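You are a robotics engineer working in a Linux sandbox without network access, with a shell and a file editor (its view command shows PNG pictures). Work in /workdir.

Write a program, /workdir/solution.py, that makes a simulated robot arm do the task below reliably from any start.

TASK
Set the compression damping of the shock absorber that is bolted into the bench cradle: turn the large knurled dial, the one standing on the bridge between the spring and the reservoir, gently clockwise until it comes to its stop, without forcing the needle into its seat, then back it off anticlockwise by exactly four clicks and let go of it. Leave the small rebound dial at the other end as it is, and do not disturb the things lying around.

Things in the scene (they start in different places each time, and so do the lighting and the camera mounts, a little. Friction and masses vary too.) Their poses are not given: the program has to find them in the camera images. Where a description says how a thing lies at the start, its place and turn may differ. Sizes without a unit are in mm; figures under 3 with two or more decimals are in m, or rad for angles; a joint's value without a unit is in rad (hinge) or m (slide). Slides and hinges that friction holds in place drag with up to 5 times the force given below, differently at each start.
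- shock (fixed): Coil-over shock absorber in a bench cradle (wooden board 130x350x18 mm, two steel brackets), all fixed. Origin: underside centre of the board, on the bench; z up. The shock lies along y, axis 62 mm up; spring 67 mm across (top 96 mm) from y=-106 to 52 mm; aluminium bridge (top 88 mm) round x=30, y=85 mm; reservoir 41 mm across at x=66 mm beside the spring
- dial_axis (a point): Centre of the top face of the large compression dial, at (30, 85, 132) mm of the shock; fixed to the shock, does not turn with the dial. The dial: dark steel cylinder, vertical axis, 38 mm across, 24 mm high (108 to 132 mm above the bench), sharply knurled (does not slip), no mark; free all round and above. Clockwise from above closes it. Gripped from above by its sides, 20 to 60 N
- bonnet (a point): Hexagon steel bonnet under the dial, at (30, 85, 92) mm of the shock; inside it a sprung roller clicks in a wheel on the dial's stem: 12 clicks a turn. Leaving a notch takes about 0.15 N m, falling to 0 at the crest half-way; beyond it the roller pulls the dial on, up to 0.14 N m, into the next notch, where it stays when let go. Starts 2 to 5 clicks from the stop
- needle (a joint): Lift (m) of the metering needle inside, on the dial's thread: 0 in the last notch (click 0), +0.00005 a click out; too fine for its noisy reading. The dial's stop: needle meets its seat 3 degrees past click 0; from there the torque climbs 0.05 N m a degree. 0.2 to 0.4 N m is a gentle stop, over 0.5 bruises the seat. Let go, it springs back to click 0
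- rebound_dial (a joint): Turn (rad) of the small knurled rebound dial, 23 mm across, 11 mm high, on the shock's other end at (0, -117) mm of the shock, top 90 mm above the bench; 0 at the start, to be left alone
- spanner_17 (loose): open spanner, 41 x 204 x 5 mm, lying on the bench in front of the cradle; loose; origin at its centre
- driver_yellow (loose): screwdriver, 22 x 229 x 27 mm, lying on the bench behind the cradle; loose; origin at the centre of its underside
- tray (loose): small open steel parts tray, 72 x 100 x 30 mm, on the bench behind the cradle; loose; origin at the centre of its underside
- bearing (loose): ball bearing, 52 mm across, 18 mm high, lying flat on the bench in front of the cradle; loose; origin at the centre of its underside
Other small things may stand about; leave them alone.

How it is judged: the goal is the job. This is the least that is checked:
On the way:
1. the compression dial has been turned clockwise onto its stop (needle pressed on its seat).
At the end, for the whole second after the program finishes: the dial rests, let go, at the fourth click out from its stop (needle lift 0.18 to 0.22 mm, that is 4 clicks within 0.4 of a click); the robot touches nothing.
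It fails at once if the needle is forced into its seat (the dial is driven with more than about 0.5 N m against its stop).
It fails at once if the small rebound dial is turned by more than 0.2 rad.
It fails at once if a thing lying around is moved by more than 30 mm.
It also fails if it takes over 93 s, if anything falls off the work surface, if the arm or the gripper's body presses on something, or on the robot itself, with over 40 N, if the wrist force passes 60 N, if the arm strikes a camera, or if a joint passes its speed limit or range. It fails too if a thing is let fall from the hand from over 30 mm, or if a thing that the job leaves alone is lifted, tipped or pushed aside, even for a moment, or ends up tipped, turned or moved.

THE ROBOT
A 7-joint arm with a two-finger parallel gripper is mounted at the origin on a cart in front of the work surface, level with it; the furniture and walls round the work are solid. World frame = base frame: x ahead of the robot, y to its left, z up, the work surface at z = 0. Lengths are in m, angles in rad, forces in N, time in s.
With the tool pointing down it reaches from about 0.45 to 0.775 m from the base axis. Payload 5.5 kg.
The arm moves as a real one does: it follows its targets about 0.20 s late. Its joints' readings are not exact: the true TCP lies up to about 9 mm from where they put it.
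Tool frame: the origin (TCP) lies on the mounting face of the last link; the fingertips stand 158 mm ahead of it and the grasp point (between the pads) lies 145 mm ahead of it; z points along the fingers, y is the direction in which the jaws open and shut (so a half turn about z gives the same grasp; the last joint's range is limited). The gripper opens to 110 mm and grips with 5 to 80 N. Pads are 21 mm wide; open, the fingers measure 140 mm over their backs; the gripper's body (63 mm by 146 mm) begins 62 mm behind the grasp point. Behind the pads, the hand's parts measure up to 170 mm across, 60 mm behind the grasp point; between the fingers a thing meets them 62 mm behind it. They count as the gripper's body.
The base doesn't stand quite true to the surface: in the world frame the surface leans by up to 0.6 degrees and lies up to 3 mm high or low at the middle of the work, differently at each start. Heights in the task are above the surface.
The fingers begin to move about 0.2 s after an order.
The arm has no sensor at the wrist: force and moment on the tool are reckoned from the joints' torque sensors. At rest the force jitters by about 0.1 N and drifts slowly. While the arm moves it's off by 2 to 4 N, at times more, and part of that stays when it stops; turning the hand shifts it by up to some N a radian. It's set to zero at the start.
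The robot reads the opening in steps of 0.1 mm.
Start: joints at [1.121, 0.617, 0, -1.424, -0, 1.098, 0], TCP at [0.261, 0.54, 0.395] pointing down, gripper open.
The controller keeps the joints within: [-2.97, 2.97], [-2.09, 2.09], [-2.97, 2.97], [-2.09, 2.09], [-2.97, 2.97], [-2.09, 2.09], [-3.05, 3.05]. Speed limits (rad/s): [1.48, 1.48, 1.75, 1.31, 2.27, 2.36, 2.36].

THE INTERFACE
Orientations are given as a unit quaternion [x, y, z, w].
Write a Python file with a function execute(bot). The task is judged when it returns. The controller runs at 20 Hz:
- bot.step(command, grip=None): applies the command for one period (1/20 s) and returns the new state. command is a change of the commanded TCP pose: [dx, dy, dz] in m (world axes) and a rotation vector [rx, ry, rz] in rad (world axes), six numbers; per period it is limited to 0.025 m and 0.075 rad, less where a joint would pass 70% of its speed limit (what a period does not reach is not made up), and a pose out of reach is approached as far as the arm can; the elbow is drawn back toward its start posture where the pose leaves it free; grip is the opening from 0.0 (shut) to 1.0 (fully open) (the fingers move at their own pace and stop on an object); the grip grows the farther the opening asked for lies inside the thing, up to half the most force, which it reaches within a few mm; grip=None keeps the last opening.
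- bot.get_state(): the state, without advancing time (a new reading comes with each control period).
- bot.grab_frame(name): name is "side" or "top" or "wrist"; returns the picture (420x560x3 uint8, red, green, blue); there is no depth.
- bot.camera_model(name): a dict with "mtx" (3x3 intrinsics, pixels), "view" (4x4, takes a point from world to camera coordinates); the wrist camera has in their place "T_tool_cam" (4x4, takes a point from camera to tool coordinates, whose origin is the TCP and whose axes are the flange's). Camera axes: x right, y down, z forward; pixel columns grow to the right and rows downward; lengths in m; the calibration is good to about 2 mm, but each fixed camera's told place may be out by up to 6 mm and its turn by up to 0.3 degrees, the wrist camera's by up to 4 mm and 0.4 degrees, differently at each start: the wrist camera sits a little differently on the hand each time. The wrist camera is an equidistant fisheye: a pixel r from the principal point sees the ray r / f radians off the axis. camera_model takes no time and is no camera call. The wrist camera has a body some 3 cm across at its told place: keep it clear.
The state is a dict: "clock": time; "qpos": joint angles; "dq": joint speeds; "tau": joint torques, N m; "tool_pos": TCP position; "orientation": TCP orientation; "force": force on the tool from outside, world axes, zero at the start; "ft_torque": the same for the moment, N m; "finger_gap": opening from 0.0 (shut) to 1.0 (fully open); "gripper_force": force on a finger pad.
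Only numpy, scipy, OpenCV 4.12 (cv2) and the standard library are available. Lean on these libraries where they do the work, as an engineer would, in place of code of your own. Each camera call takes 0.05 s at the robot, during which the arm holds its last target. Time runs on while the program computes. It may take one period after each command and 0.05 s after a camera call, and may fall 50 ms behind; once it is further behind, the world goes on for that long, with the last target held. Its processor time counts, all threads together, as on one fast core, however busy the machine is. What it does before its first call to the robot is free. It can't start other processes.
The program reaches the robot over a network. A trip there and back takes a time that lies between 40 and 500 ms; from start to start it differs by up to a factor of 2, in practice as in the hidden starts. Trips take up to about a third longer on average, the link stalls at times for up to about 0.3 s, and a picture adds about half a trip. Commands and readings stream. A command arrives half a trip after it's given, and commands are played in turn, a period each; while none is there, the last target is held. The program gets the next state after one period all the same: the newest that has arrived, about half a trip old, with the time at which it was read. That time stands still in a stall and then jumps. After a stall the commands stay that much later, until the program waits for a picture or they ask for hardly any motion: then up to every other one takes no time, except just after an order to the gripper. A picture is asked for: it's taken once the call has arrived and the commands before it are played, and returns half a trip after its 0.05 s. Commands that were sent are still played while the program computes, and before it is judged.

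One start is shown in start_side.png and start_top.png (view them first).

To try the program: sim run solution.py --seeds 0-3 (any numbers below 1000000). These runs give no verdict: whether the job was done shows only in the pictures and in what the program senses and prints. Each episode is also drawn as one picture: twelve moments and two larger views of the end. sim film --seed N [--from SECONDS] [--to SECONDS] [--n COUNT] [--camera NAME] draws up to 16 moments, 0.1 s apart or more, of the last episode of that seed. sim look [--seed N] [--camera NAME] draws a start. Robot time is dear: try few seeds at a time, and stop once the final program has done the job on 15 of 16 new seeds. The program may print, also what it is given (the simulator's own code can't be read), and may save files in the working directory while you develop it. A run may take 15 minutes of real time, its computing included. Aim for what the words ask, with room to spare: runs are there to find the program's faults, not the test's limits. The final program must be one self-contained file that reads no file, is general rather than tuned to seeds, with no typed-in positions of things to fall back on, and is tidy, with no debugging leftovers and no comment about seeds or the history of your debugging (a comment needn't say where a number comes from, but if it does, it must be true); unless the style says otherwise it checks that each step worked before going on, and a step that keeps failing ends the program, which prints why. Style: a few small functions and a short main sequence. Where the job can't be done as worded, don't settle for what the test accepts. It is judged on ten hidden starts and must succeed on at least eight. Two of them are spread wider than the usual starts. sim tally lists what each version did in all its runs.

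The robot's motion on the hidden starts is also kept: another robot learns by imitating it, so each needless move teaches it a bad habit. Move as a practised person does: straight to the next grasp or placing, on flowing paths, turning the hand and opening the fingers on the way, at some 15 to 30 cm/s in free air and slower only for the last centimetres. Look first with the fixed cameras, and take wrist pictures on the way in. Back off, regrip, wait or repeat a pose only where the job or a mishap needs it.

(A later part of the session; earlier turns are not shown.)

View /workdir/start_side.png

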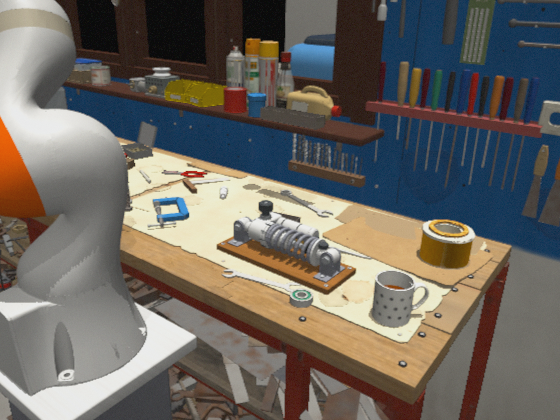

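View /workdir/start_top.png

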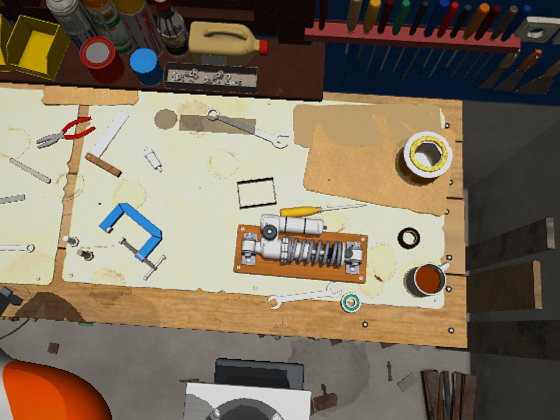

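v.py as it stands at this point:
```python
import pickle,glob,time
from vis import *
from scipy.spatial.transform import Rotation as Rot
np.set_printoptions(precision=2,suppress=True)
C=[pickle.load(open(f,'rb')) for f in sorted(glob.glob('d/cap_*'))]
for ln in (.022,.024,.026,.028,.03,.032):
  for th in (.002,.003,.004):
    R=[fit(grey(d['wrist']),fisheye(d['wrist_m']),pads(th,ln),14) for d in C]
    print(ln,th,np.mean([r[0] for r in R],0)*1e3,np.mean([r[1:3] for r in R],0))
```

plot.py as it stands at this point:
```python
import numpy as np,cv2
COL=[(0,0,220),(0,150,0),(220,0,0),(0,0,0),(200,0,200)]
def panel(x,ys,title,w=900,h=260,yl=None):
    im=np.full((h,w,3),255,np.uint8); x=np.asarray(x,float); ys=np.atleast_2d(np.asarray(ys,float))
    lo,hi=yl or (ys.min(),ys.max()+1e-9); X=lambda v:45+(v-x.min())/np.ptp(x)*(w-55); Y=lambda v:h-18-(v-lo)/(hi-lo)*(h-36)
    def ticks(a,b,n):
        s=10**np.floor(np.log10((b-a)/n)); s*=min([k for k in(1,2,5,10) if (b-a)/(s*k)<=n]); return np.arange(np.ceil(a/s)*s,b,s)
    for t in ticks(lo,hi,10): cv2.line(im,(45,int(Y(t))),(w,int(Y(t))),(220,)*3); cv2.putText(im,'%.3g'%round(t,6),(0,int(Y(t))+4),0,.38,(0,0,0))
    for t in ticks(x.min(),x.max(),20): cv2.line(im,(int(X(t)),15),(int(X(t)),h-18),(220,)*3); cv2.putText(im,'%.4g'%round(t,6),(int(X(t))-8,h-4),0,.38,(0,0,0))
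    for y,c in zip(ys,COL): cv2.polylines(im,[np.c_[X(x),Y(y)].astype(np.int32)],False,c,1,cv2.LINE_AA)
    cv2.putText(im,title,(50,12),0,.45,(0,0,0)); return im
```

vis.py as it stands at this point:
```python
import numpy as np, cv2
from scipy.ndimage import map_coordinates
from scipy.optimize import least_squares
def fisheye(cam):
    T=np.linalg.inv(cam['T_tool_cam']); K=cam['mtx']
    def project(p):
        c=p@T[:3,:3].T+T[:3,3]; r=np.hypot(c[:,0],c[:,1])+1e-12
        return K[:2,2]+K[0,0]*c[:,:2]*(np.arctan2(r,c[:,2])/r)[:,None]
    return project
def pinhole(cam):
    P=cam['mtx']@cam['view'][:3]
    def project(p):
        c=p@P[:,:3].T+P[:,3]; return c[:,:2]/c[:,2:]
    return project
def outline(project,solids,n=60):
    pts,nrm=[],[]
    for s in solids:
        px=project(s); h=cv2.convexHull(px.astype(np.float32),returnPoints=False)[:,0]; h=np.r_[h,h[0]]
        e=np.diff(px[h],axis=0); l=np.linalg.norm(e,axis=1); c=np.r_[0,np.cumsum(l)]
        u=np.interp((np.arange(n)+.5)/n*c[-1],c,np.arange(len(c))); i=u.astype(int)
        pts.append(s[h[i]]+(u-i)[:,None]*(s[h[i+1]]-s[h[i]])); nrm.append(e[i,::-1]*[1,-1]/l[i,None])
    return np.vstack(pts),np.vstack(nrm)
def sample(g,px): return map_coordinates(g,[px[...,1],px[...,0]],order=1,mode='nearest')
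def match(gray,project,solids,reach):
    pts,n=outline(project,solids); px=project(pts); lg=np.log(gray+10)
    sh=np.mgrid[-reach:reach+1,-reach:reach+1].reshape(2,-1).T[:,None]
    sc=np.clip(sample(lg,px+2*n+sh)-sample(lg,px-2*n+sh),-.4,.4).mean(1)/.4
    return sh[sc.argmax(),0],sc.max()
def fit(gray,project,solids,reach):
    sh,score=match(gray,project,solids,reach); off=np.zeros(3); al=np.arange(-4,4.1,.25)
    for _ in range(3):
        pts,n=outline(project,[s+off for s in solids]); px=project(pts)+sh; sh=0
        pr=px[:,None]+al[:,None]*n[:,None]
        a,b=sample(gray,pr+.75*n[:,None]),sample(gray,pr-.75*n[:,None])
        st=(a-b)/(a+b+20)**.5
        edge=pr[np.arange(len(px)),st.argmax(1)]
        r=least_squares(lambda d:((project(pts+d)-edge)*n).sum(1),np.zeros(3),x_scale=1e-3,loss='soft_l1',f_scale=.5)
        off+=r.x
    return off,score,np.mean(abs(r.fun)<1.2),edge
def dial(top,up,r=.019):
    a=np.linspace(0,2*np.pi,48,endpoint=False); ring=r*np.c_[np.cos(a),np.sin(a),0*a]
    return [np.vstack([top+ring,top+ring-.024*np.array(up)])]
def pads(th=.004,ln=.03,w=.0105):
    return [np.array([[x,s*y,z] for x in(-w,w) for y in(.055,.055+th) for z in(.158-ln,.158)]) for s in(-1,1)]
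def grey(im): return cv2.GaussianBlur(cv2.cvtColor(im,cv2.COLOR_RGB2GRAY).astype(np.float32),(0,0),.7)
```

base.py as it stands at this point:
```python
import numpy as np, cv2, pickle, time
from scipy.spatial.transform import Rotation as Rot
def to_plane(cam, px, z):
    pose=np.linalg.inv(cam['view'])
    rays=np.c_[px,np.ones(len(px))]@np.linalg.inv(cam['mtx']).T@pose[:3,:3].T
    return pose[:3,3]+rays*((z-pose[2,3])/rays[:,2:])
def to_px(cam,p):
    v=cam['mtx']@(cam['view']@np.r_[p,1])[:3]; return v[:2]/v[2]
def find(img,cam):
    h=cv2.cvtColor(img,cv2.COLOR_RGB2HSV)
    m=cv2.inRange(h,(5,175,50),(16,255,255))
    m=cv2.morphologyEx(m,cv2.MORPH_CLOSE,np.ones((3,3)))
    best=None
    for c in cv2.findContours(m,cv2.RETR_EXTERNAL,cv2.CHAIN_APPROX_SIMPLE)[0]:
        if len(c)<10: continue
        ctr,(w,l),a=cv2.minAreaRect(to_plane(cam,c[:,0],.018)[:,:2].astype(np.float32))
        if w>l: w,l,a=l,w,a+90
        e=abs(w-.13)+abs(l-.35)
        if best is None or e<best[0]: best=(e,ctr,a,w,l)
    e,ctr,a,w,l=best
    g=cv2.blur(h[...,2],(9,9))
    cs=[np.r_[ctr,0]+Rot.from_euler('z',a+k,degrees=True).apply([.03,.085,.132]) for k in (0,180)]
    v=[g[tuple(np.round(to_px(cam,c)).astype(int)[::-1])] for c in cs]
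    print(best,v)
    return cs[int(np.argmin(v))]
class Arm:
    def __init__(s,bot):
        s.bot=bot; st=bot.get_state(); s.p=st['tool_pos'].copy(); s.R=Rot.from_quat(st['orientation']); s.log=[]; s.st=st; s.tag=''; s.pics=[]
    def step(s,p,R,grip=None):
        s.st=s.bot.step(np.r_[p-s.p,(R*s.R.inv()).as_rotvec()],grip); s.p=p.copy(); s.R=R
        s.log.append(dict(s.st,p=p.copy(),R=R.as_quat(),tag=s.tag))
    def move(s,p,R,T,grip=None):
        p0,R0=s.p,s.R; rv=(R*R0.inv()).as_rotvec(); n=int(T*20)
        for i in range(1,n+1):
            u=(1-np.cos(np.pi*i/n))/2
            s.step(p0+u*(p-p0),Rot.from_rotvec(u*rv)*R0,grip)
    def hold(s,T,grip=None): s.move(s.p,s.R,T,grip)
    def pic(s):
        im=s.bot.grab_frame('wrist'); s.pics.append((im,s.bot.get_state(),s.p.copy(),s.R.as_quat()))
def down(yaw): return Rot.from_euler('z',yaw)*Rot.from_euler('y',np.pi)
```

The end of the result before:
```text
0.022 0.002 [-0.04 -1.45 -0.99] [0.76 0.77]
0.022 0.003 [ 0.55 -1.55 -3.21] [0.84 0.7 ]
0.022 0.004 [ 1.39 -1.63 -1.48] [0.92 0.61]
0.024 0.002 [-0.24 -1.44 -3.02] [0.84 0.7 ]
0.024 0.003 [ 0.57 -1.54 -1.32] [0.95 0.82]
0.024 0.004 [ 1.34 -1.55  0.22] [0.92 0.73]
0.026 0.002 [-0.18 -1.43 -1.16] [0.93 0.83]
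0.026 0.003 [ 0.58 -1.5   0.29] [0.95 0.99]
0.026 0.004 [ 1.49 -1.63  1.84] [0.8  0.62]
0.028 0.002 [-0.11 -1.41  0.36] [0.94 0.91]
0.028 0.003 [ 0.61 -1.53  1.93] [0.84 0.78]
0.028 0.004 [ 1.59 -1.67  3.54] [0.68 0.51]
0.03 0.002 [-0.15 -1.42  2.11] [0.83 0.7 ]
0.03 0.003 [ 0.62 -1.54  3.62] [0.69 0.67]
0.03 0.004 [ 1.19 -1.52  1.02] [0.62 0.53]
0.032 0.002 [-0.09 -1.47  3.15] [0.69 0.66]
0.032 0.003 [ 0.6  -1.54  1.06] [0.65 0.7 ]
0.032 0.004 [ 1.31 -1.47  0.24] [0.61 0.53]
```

```bash
cd /workdir; cat > v.py <<'E'
import pickle,glob,time
from vis import *
from scipy.spatial.transform import Rotation as Rot
np.set_printoptions(precision=2,suppress=True,linewidth=160)
W=[]
for f in sorted(glob.glob('d/e1_*')):
    d=pickle.load(open(f,'rb')); pr=fisheye(d['w']); row=[]
    print(f,d['d']*1e3, 'top', match(grey(d['top']),pinhole(d['cam']),dial(d['d'],[0,0,1]),6))
    for im,s,p,R in d['pics']:
        t=time.time(); g=grey(im); R=Rot.from_quat(s['orientation']); p=s['tool_pos']
        po,ps,pi,pe=fit(g,pr,pads(.003,.026),14)
        guess=R.inv().apply(d['d']-p)
        o,sc,inl,e=fit(g,pr,dial(guess,[0,0,-1]),35)
        print(po*1e3,'%.2f %.2f'%(ps,pi),'|',(p+R.apply(guess+o)-d['d'])*1e3,(p+R.apply(guess+o-po)-d['d'])*1e3,'%.2f %.2f %.3f'%(sc,inl,time.time()-t))
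        v=cv2.resize((255*(im/255)**.6).astype(np.uint8),None,fx=3,fy=3,interpolation=cv2.INTER_CUBIC)
        for q in e: cv2.circle(v,tuple((q*3+1).astype(int)),1,(255,0,0),-1)
        for q in pr(outline(pr,dial(guess+o,[0,0,-1]))[0]): cv2.circle(v,tuple((q*3+1).astype(int)),1,(0,255,0),-1)
        row.append(v[520:980,700:1080])
    W.append(np.hstack(row))
cv2.imwrite('w.png',np.vstack(W)[...,::-1])
E
python3 v.py
```

View /workdir/w.png

```text
d/e1_-0.011.pkl [595.49 -11.01 132.  ] top (array([ 1, -1]), np.float32(0.88489485))
[ 3.1  -1.99  0.36] 0.96 0.99 | [ 1.08 -6.46 -1.9 ] [ 0.63 -2.79 -1.55] 0.84 0.48 0.038
[ 3.14 -1.99  0.37] 0.96 1.00 | [-2.62 -3.07 -6.93] [-3.04  0.62 -6.56] 0.83 0.65 0.032
[ 3.13 -1.99  0.36] 0.95 0.99 | [-1.58 -1.2  -1.72] [-2.02  2.48 -1.36] 0.75 0.62 0.034
[ 3.11 -1.98  0.4 ] 0.93 0.99 | [-5.79  1.13 -2.08] [-2.54  2.86 -1.68] 0.82 0.70 0.033
[ 3.1  -1.99  0.31] 0.93 0.99 | [-4.2   9.1  -5.62] [-2.46  5.85 -5.31] 0.66 0.58 0.035
d/e1_-0.060.pkl [533.28 -60.19 132.  ] top (array([1, 0]), np.float32(0.9393973))
[-0.16 -1.58 -1.64] 0.99 1.00 | [ 4.35  1.66 -9.09] [  2.85   2.2  -10.73] 0.83 0.73 0.035
[-0.17 -1.58 -1.64] 0.99 1.00 | [ 2.5   6.39 -7.96] [ 1.01  6.92 -9.59] 0.85 0.77 0.036
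[-0.16 -1.58 -1.61] 0.99 0.97 | [ 2.62  5.94 -6.98] [ 1.13  6.48 -8.59] 0.79 0.55 0.036
[-0.17 -1.57 -1.67] 0.99 1.00 | [-1.26  8.36 -7.73] [-1.31  9.94 -9.4 ] 0.70 0.58 0.039
[-0.18 -1.57 -1.63] 1.00 0.99 | [ 0.7  14.15 -7.48] [ 2.29 14.21 -9.11] 0.70 0.48 0.036
d/e1_-0.067.pkl [523.99 -66.64 132.  ] top (array([-2,  1]), np.float32(0.66882104))
[ 1.61  1.21 -0.73] 1.00 0.99 | [27.74  9.55 -5.6 ] [29.53 10.47 -6.33] 0.31 0.38 0.034
[ 1.6   1.21 -0.73] 1.00 0.98 | [ 15.29 -13.27   4.09] [ 17.08 -12.36   3.36] 0.22 0.30 0.033
[ 1.6   1.21 -0.73] 1.00 0.99 | [16.11 -4.2  -7.14] [17.9  -3.28 -7.87] 0.16 0.32 0.033
[ 1.61  1.21 -0.73] 1.00 0.98 | [12.1  -5.8  -5.01] [13.61 -7.13 -5.74] 0.19 0.33 0.031
[ 1.61  1.22 -0.7 ] 1.00 0.99 | [ 0.19  0.57 10.11] [-1.15 -0.94  9.41] 0.27 0.43 0.034
d/e1_0.091.pkl [538.07  91.19 132.  ] top (array([0, 1]), np.float32(0.88211304))
[ 2.26 -2.71 -1.14] 1.00 0.99 | [ 0.11 -1.35  1.91] [-1.34  1.87  0.77] 0.93 0.75 0.033
[ 2.25 -2.71 -1.13] 1.00 1.00 | [-2.05  1.55  1.55] [-3.52  4.75  0.42] 0.91 0.72 0.041
[ 2.21 -2.7  -1.13] 0.99 0.97 | [-1.23  2.72  4.23] [-2.7   5.88  3.1 ] 0.90 0.78 0.035
[ 2.2  -2.69 -1.13] 1.00 1.00 | [-10.09   3.58  -3.27] [-7.68  6.09 -4.4 ] 0.82 0.53 0.030
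[ 2.2  -2.7  -1.16] 1.00 0.98 | [-5.63 13.05 -2.27] [-3.11 10.64 -3.44] 0.83 0.52 0.033
```

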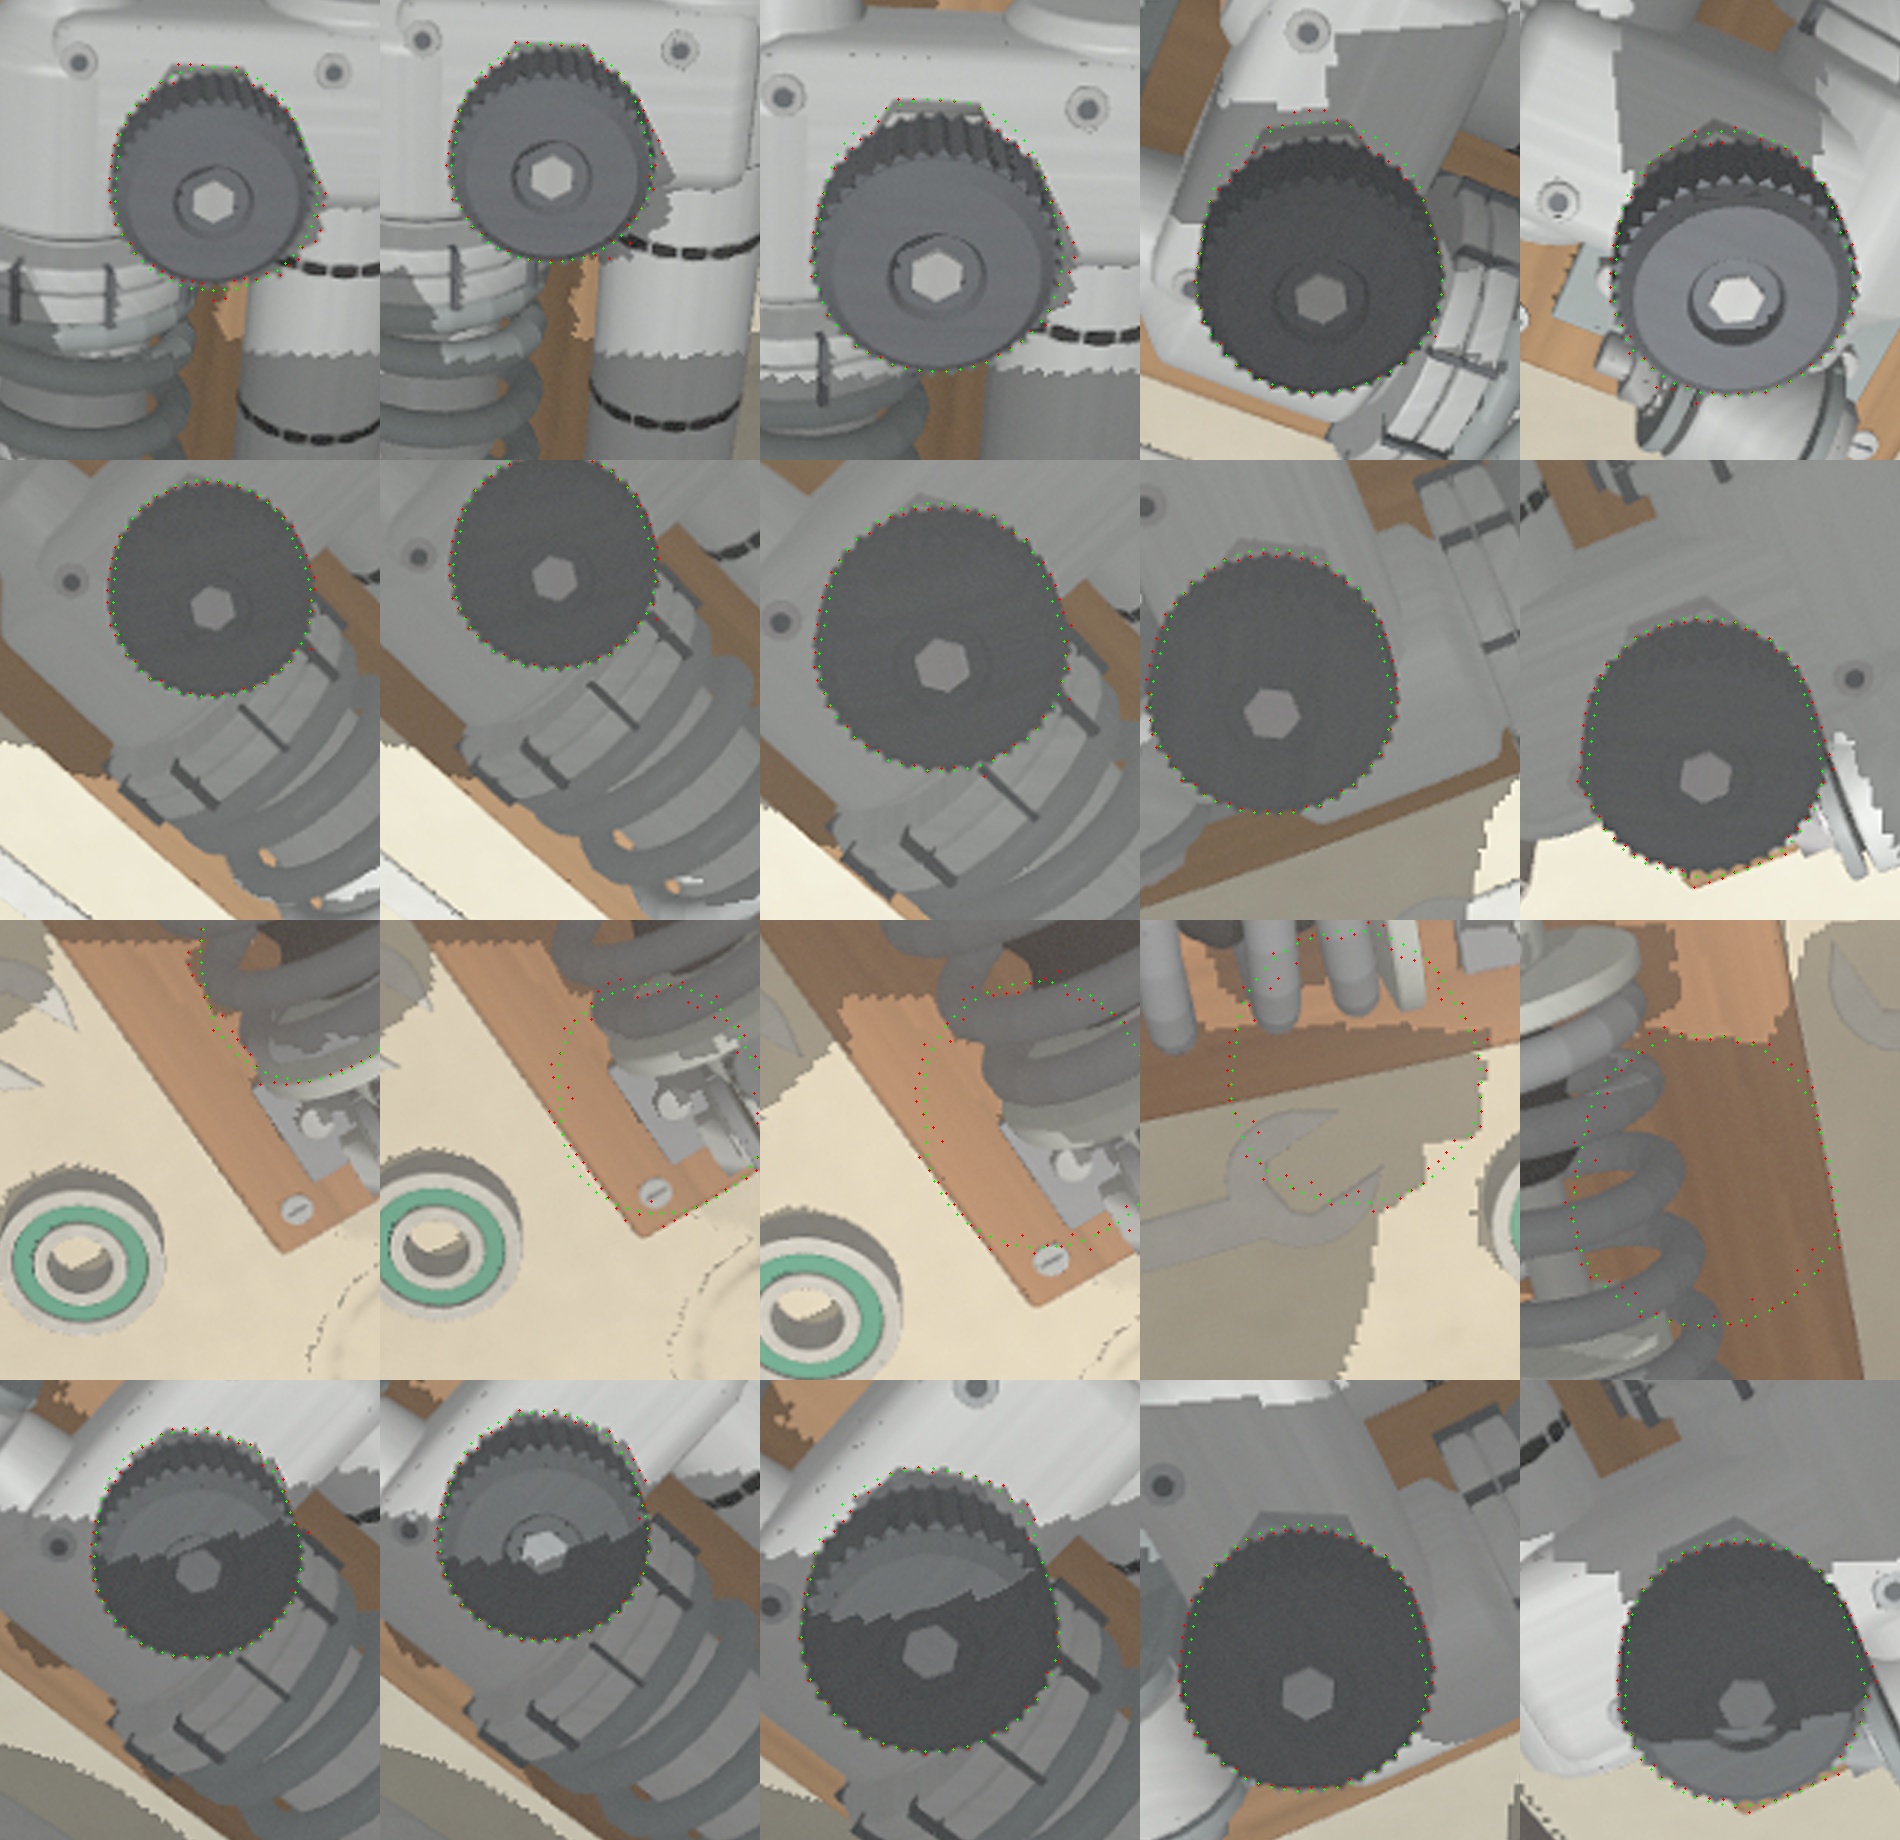

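```bash
cd /workdir; sed -i 's|st=(a-b)/(a+b+20)\*\*.5|st=(a-b)/(a+b+20)|' vis.py; cat > v.py <<'E'
import pickle,glob,time
from vis import *
from scipy.spatial.transform import Rotation as Rot
np.set_printoptions(precision=1,suppress=True,linewidth=200)
D=[pickle.load(open(f,'rb')) for f in sorted(glob.glob('d/e1_*')) if '067' not in f]
def dial2(top,r,z0,z1):
    a=np.linspace(0,2*np.pi,48,endpoint=False); ring=np.c_[np.cos(a),np.sin(a),0*a]
    return [np.vstack([top+r*ring+[0,0,z0],top+r*ring+[0,0,z1]])]
for r,z0,z1 in [(.019,0,.024),(.0187,.002,.022),(.0187,.002,.020),(.0187,.003,.021),(.0187,.002,.018),(.0187,.003,.024),(.0185,.0015,.0225)]:
  print(r,z0,z1)
  for d in D:
    pr=fisheye(d['w']); po=fit(grey(d['pics'][1][0]),pr,pads(.003,.026),14)[0]; E=[];A=[];I=[]
    for im,s,p,R in d['pics'][1:]:
        g=grey(im); R=Rot.from_quat(s['orientation']); p=s['tool_pos']
        guess=R.inv().apply(d['d']-p)
        o,sc,inl,e=fit(g,pr,dial2(guess,r,z0,z1),35)
        E.append((p+R.apply(guess+o-po)-d['d'])*1e3); A.append(np.c_[np.eye(2),R.as_matrix()[:2,:2]]); I.append(inl)
    E=np.array(E); x=np.linalg.lstsq(np.vstack(A),E[:,:2].ravel(),rcond=None)
    print('  ',*E,'bias',x[0][2:],x[1],'inl %.2f'%np.mean(I))
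E
python3 v.py
```

```text
0.019 0 0.024
   [-3.5 -0.6 -9.1] [-2.3  2.2 -2.2] [-3.2  2.9 -2.8] [-2.5  7.8 -8.1] bias [ 3.  -0.7] [8.7] inl 0.66
   [  0.9   6.8 -10.2] [ 1.1  6.2 -9.4] [-1.5 10.  -9.9] [  2.5  15.2 -11.9] bias [ 4.3 -0.5] [0.5] inl 0.62
   [-3.8  4.1 -1.3] [-2.8  5.6  2.4] [-7.8  6.1 -4.8] [-3.2 11.  -4.5] bias [ 3.3 -1.1] [5.2] inl 0.65
0.0187 0.002 0.022
   [-2.5  2.  -1.3] [-2.2  2.1  0.7] [-4.3  2.9 -1.7] [-2.5  5.1 -1.6] bias [ 1.5 -0.6] [0.4] inl 0.69
   [ 1.8  8.7 -2.9] [ 2.   8.6 -2.4] [ 1.1  9.7 -3. ] [ 2.5 11.4 -4.1] bias [ 1.4 -0.1] [0.1] inl 0.73
   [-2.9  6.4  6.3] [-2.1  7.3  7.7] [-4.5  5.9  2.5] [-2.9  7.5  2.6] bias [ 0.5 -0.6] [2.8] inl 0.72
0.0187 0.002 0.02
   [-2.2  2.7  0.4] [-1.9  2.9  1.8] [-3.2  2.9  0. ] [-2.4  3.5  0.8] bias [ 0.4 -0.3] [0.4] inl 0.79
   [ 2.   9.3 -1.5] [ 2.2  9.3 -1.3] [ 1.9  9.6 -1.7] [ 2.5 10.1 -2. ] bias [0.4 0. ] [0.] inl 0.88
   [-2.7  7.   7.4] [-2.   7.6  8.2] [-3.4  5.8  4. ] [-2.8  6.1  4.8] bias [-0.5 -0.3] [2.1] inl 0.80
0.0187 0.003 0.021
   [-2.2  2.7  1.3] [-1.9  2.9  2.8] [-3.2  2.9  1.1] [-2.4  3.4  1.8] bias [ 0.4 -0.3] [0.4] inl 0.78
   [ 2.   9.3 -0.5] [ 2.2  9.3 -0.3] [ 1.9  9.6 -0.7] [ 2.5 10.  -1. ] bias [0.4 0. ] [0.] inl 0.88
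   [-2.7  7.   8.5] [-2.1  7.6  9.2] [-3.4  5.9  5. ] [-2.8  6.1  5.8] bias [-0.5 -0.3] [1.9] inl 0.80
0.0187 0.002 0.018
   [-1.8  3.6  2.5] [-1.6  3.8  3.2] [-2.   2.8  1.7] [-2.3  2.5  2.3] bias [-0.6 -0.2] [0.2] inl 0.88
   [ 2.2  9.8 -0.5] [ 2.4  9.8 -0.4] [ 2.9  9.4 -0.2] [ 2.4  8.9 -0.4] bias [-0.5  0.2] [0.] inl 0.95
   [-2.5  7.4  8.2] [-2.2  7.3  7.6] [-2.4  5.8  5.4] [-2.7  5.   6.3] bias [-1.1 -0. ] [0.6] inl 0.83
0.0187 0.003 0.024
   [-2.7  1.6 -1. ] [-2.3  1.7  1. ] [-4.7  2.9 -1.4] [-2.5  5.4 -1.1] bias [ 2.  -0.6] [0.5] inl 0.64
   [ 1.7  8.5 -2.4] [ 1.9  8.2 -2. ] [ 0.8  9.7 -2.5] [ 2.4 12.1 -4.1] bias [ 1.9 -0.2] [0.3] inl 0.67
   [-3.1  5.9  6.2] [-2.1  7.2  8.7] [-5.1  5.9  2.7] [-2.9  7.9  3.2] bias [ 0.8 -0.7] [4.1] inl 0.72
0.0185 0.0015 0.0225
   [-2.4  2.3 -0.5] [-2.2  2.2  0.7] [-4.   2.9 -1.3] [-2.4  4.5 -0.9] bias [ 1.2 -0.5] [0.4] inl 0.65
   [ 1.9  9.1 -2. ] [ 2.   8.7 -2. ] [ 1.6  9.6 -2.3] [ 2.4 11.3 -4.1] bias [ 1.2 -0.2] [0.3] inl 0.69
   [-2.8  6.6  6.9] [-1.8  7.9  8.8] [-4.3  5.9  2.8] [-2.9  7.2  3.1] bias [ 0.1 -0.6] [4.1] inl 0.70
```

```bash
cd /workdir; python3 - <<'E'
s=open('vis.py').read()
s=s.replace("def dial(top,up,r=.019)","def dial(top,up,r=.0187)").replace("np.vstack([top+ring,top+ring-.024*np.array(up)])","np.vstack([top+ring-.002*np.array(up),top+ring-.0188*np.array(up)])").replace("th=.004,ln=.03","th=.003,ln=.026")
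open('vis.py','w').write(s)
s=open('base.py').read()
s=s.replace("""    v=[g[tuple(np.round(to_px(cam,c)).astype(int)[::-1])] for c in cs]
    print(best,v)
    return cs[int(np.argmin(v))]""","""    v=[match(grey(img),pinhole(cam),dial(c,[0,0,1]),3)[1] for c in cs]
    print(v)
    return cs[int(np.argmax(v))]""")
open('base.py','w').write(s)
E
cat vis.py base.py - > e2.py <<'E'
def execute(bot):
    top=bot.grab_frame('top'); cam=bot.camera_model('top')
    d0=d=find(top,cam); print(d)
    a=Arm(bot); y0=1.121; R=down(y0); pr=fisheye(bot.camera_model('wrist'))
    a.tag='go'; a.move(d+[0,0,.158+.03],R,3); a.hold(.4); a.pic()
    g=grey(a.pics[-1][0]); po=fit(g,pr,pads(),14)[0]
    guess=R.inv().apply(d-a.p); o,sc,inl,_=fit(g,pr,dial(guess,[0,0,-1]),35)
    d=a.p+R.apply(guess+o-po); print(d-d0,sc,inl)
    if sc<.55: return
    a.move(d+[0,0,.135],R,1,.55); a.hold(.8); a.pic()
    a.tag='grip'; a.hold(2,.25); a.pic()
    a.tag='turn'
    for ang,T in [(30,3),(60,3),(67,1),(0,2)]:
        a.move(a.p,down(y0-np.radians(ang)),T); a.hold(1); a.pic()
    a.tag='open'; a.hold(1.5,.55); a.pic()
    pickle.dump(dict(top=top,cam=cam,w=bot.camera_model('wrist'),d=d,log=a.log,pics=a.pics),open('d/e2_%.3f.pkl'%d[1],'wb'))
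E
sim run e2.py --seeds 0-2
cat > v2.py <<'E'
import pickle,glob,cv2,numpy as np,sys
from plot import panel
from scipy.spatial.transform import Rotation as Rot
W=[];P=[]
for f in sorted(glob.glob('d/e2_*')):
    d=pickle.load(open(f,'rb')); L=[l for l in d['log'] if l['clock']>5]; g=lambda k:np.array([l[k] for l in L])
    W.append(np.hstack([p[0][190:370,190:390] for p in d['pics']]))
    t=g('clock'); e=(Rot.from_quat(g('orientation'))*Rot.from_quat(g('R')).inv()).as_rotvec()
    P.append(np.hstack([panel(t,[g('ft_torque')[:,2],(g('qpos')[:,6]-g('qpos')[0,6])/3,g('gripper_force')/100,g('finger_gap')],f,950),panel(t,g('force').T,'F',950)]))
    P.append(np.hstack([panel(t,np.clip(np.degrees(e).T,-.02,.02),'rot err',950),panel(t,np.clip((g('tool_pos')-g('p')).T*1e3,-1,1),'err',950)]))
cv2.imwrite('w.png',(255*(np.vstack(W)/255)**.6).astype(np.uint8)[...,::-1]); cv2.imwrite('p.png',np.vstack(P))
E
python3 v2.py
```

View /workdir/w.png

View /workdir/p.png

```text
seed 0: ran (24.6 s, 0.06 s of it while the program computed)
  peaks (forces smoothed over 0.04 s; joint_speed as a share of its limit): {'wrist_N': 27.31, 'joint_speed': 0.33}
  printed:
    [np.float32(0.8829352), np.float32(0.56292367)]
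    [0.53806954 0.09118787 0.132     ]
    [-0.00213803  0.00740769  0.00812987] 0.7520893 0.65
seed 1: ran (24.57 s, 0.06 s of it while the program computed)
  peaks (forces smoothed over 0.04 s; joint_speed as a share of its limit): {'wrist_N': 10.96, 'joint_speed': 0.33}
  printed:
    [np.float32(0.8612777), np.float32(0.67369175)]
    [0.56247004 0.10947935 0.132     ]
    [ 0.00757078 -0.0011066   0.00244708] 0.93805665 0.85
seed 2: ran (24.62 s, 0.06 s of it while the program computed)
  peaks (forces smoothed over 0.04 s; joint_speed as a share of its limit): {'wrist_N': 12.42, 'joint_speed': 0.41}
  printed:
    [np.float32(0.5452232), np.float32(0.885616)]
    [ 0.59548826 -0.01100852  0.132     ]
    [-0.00165839  0.00317206  0.00233698] 0.89594555 0.75
seed 0 drawn, picture: /workdir/pics/film_13_0.png
seed 1 drawn, picture: /workdir/pics/film_13_1.png
seed 2 drawn, picture: /workdir/pics/film_13_2.png
3 run
```

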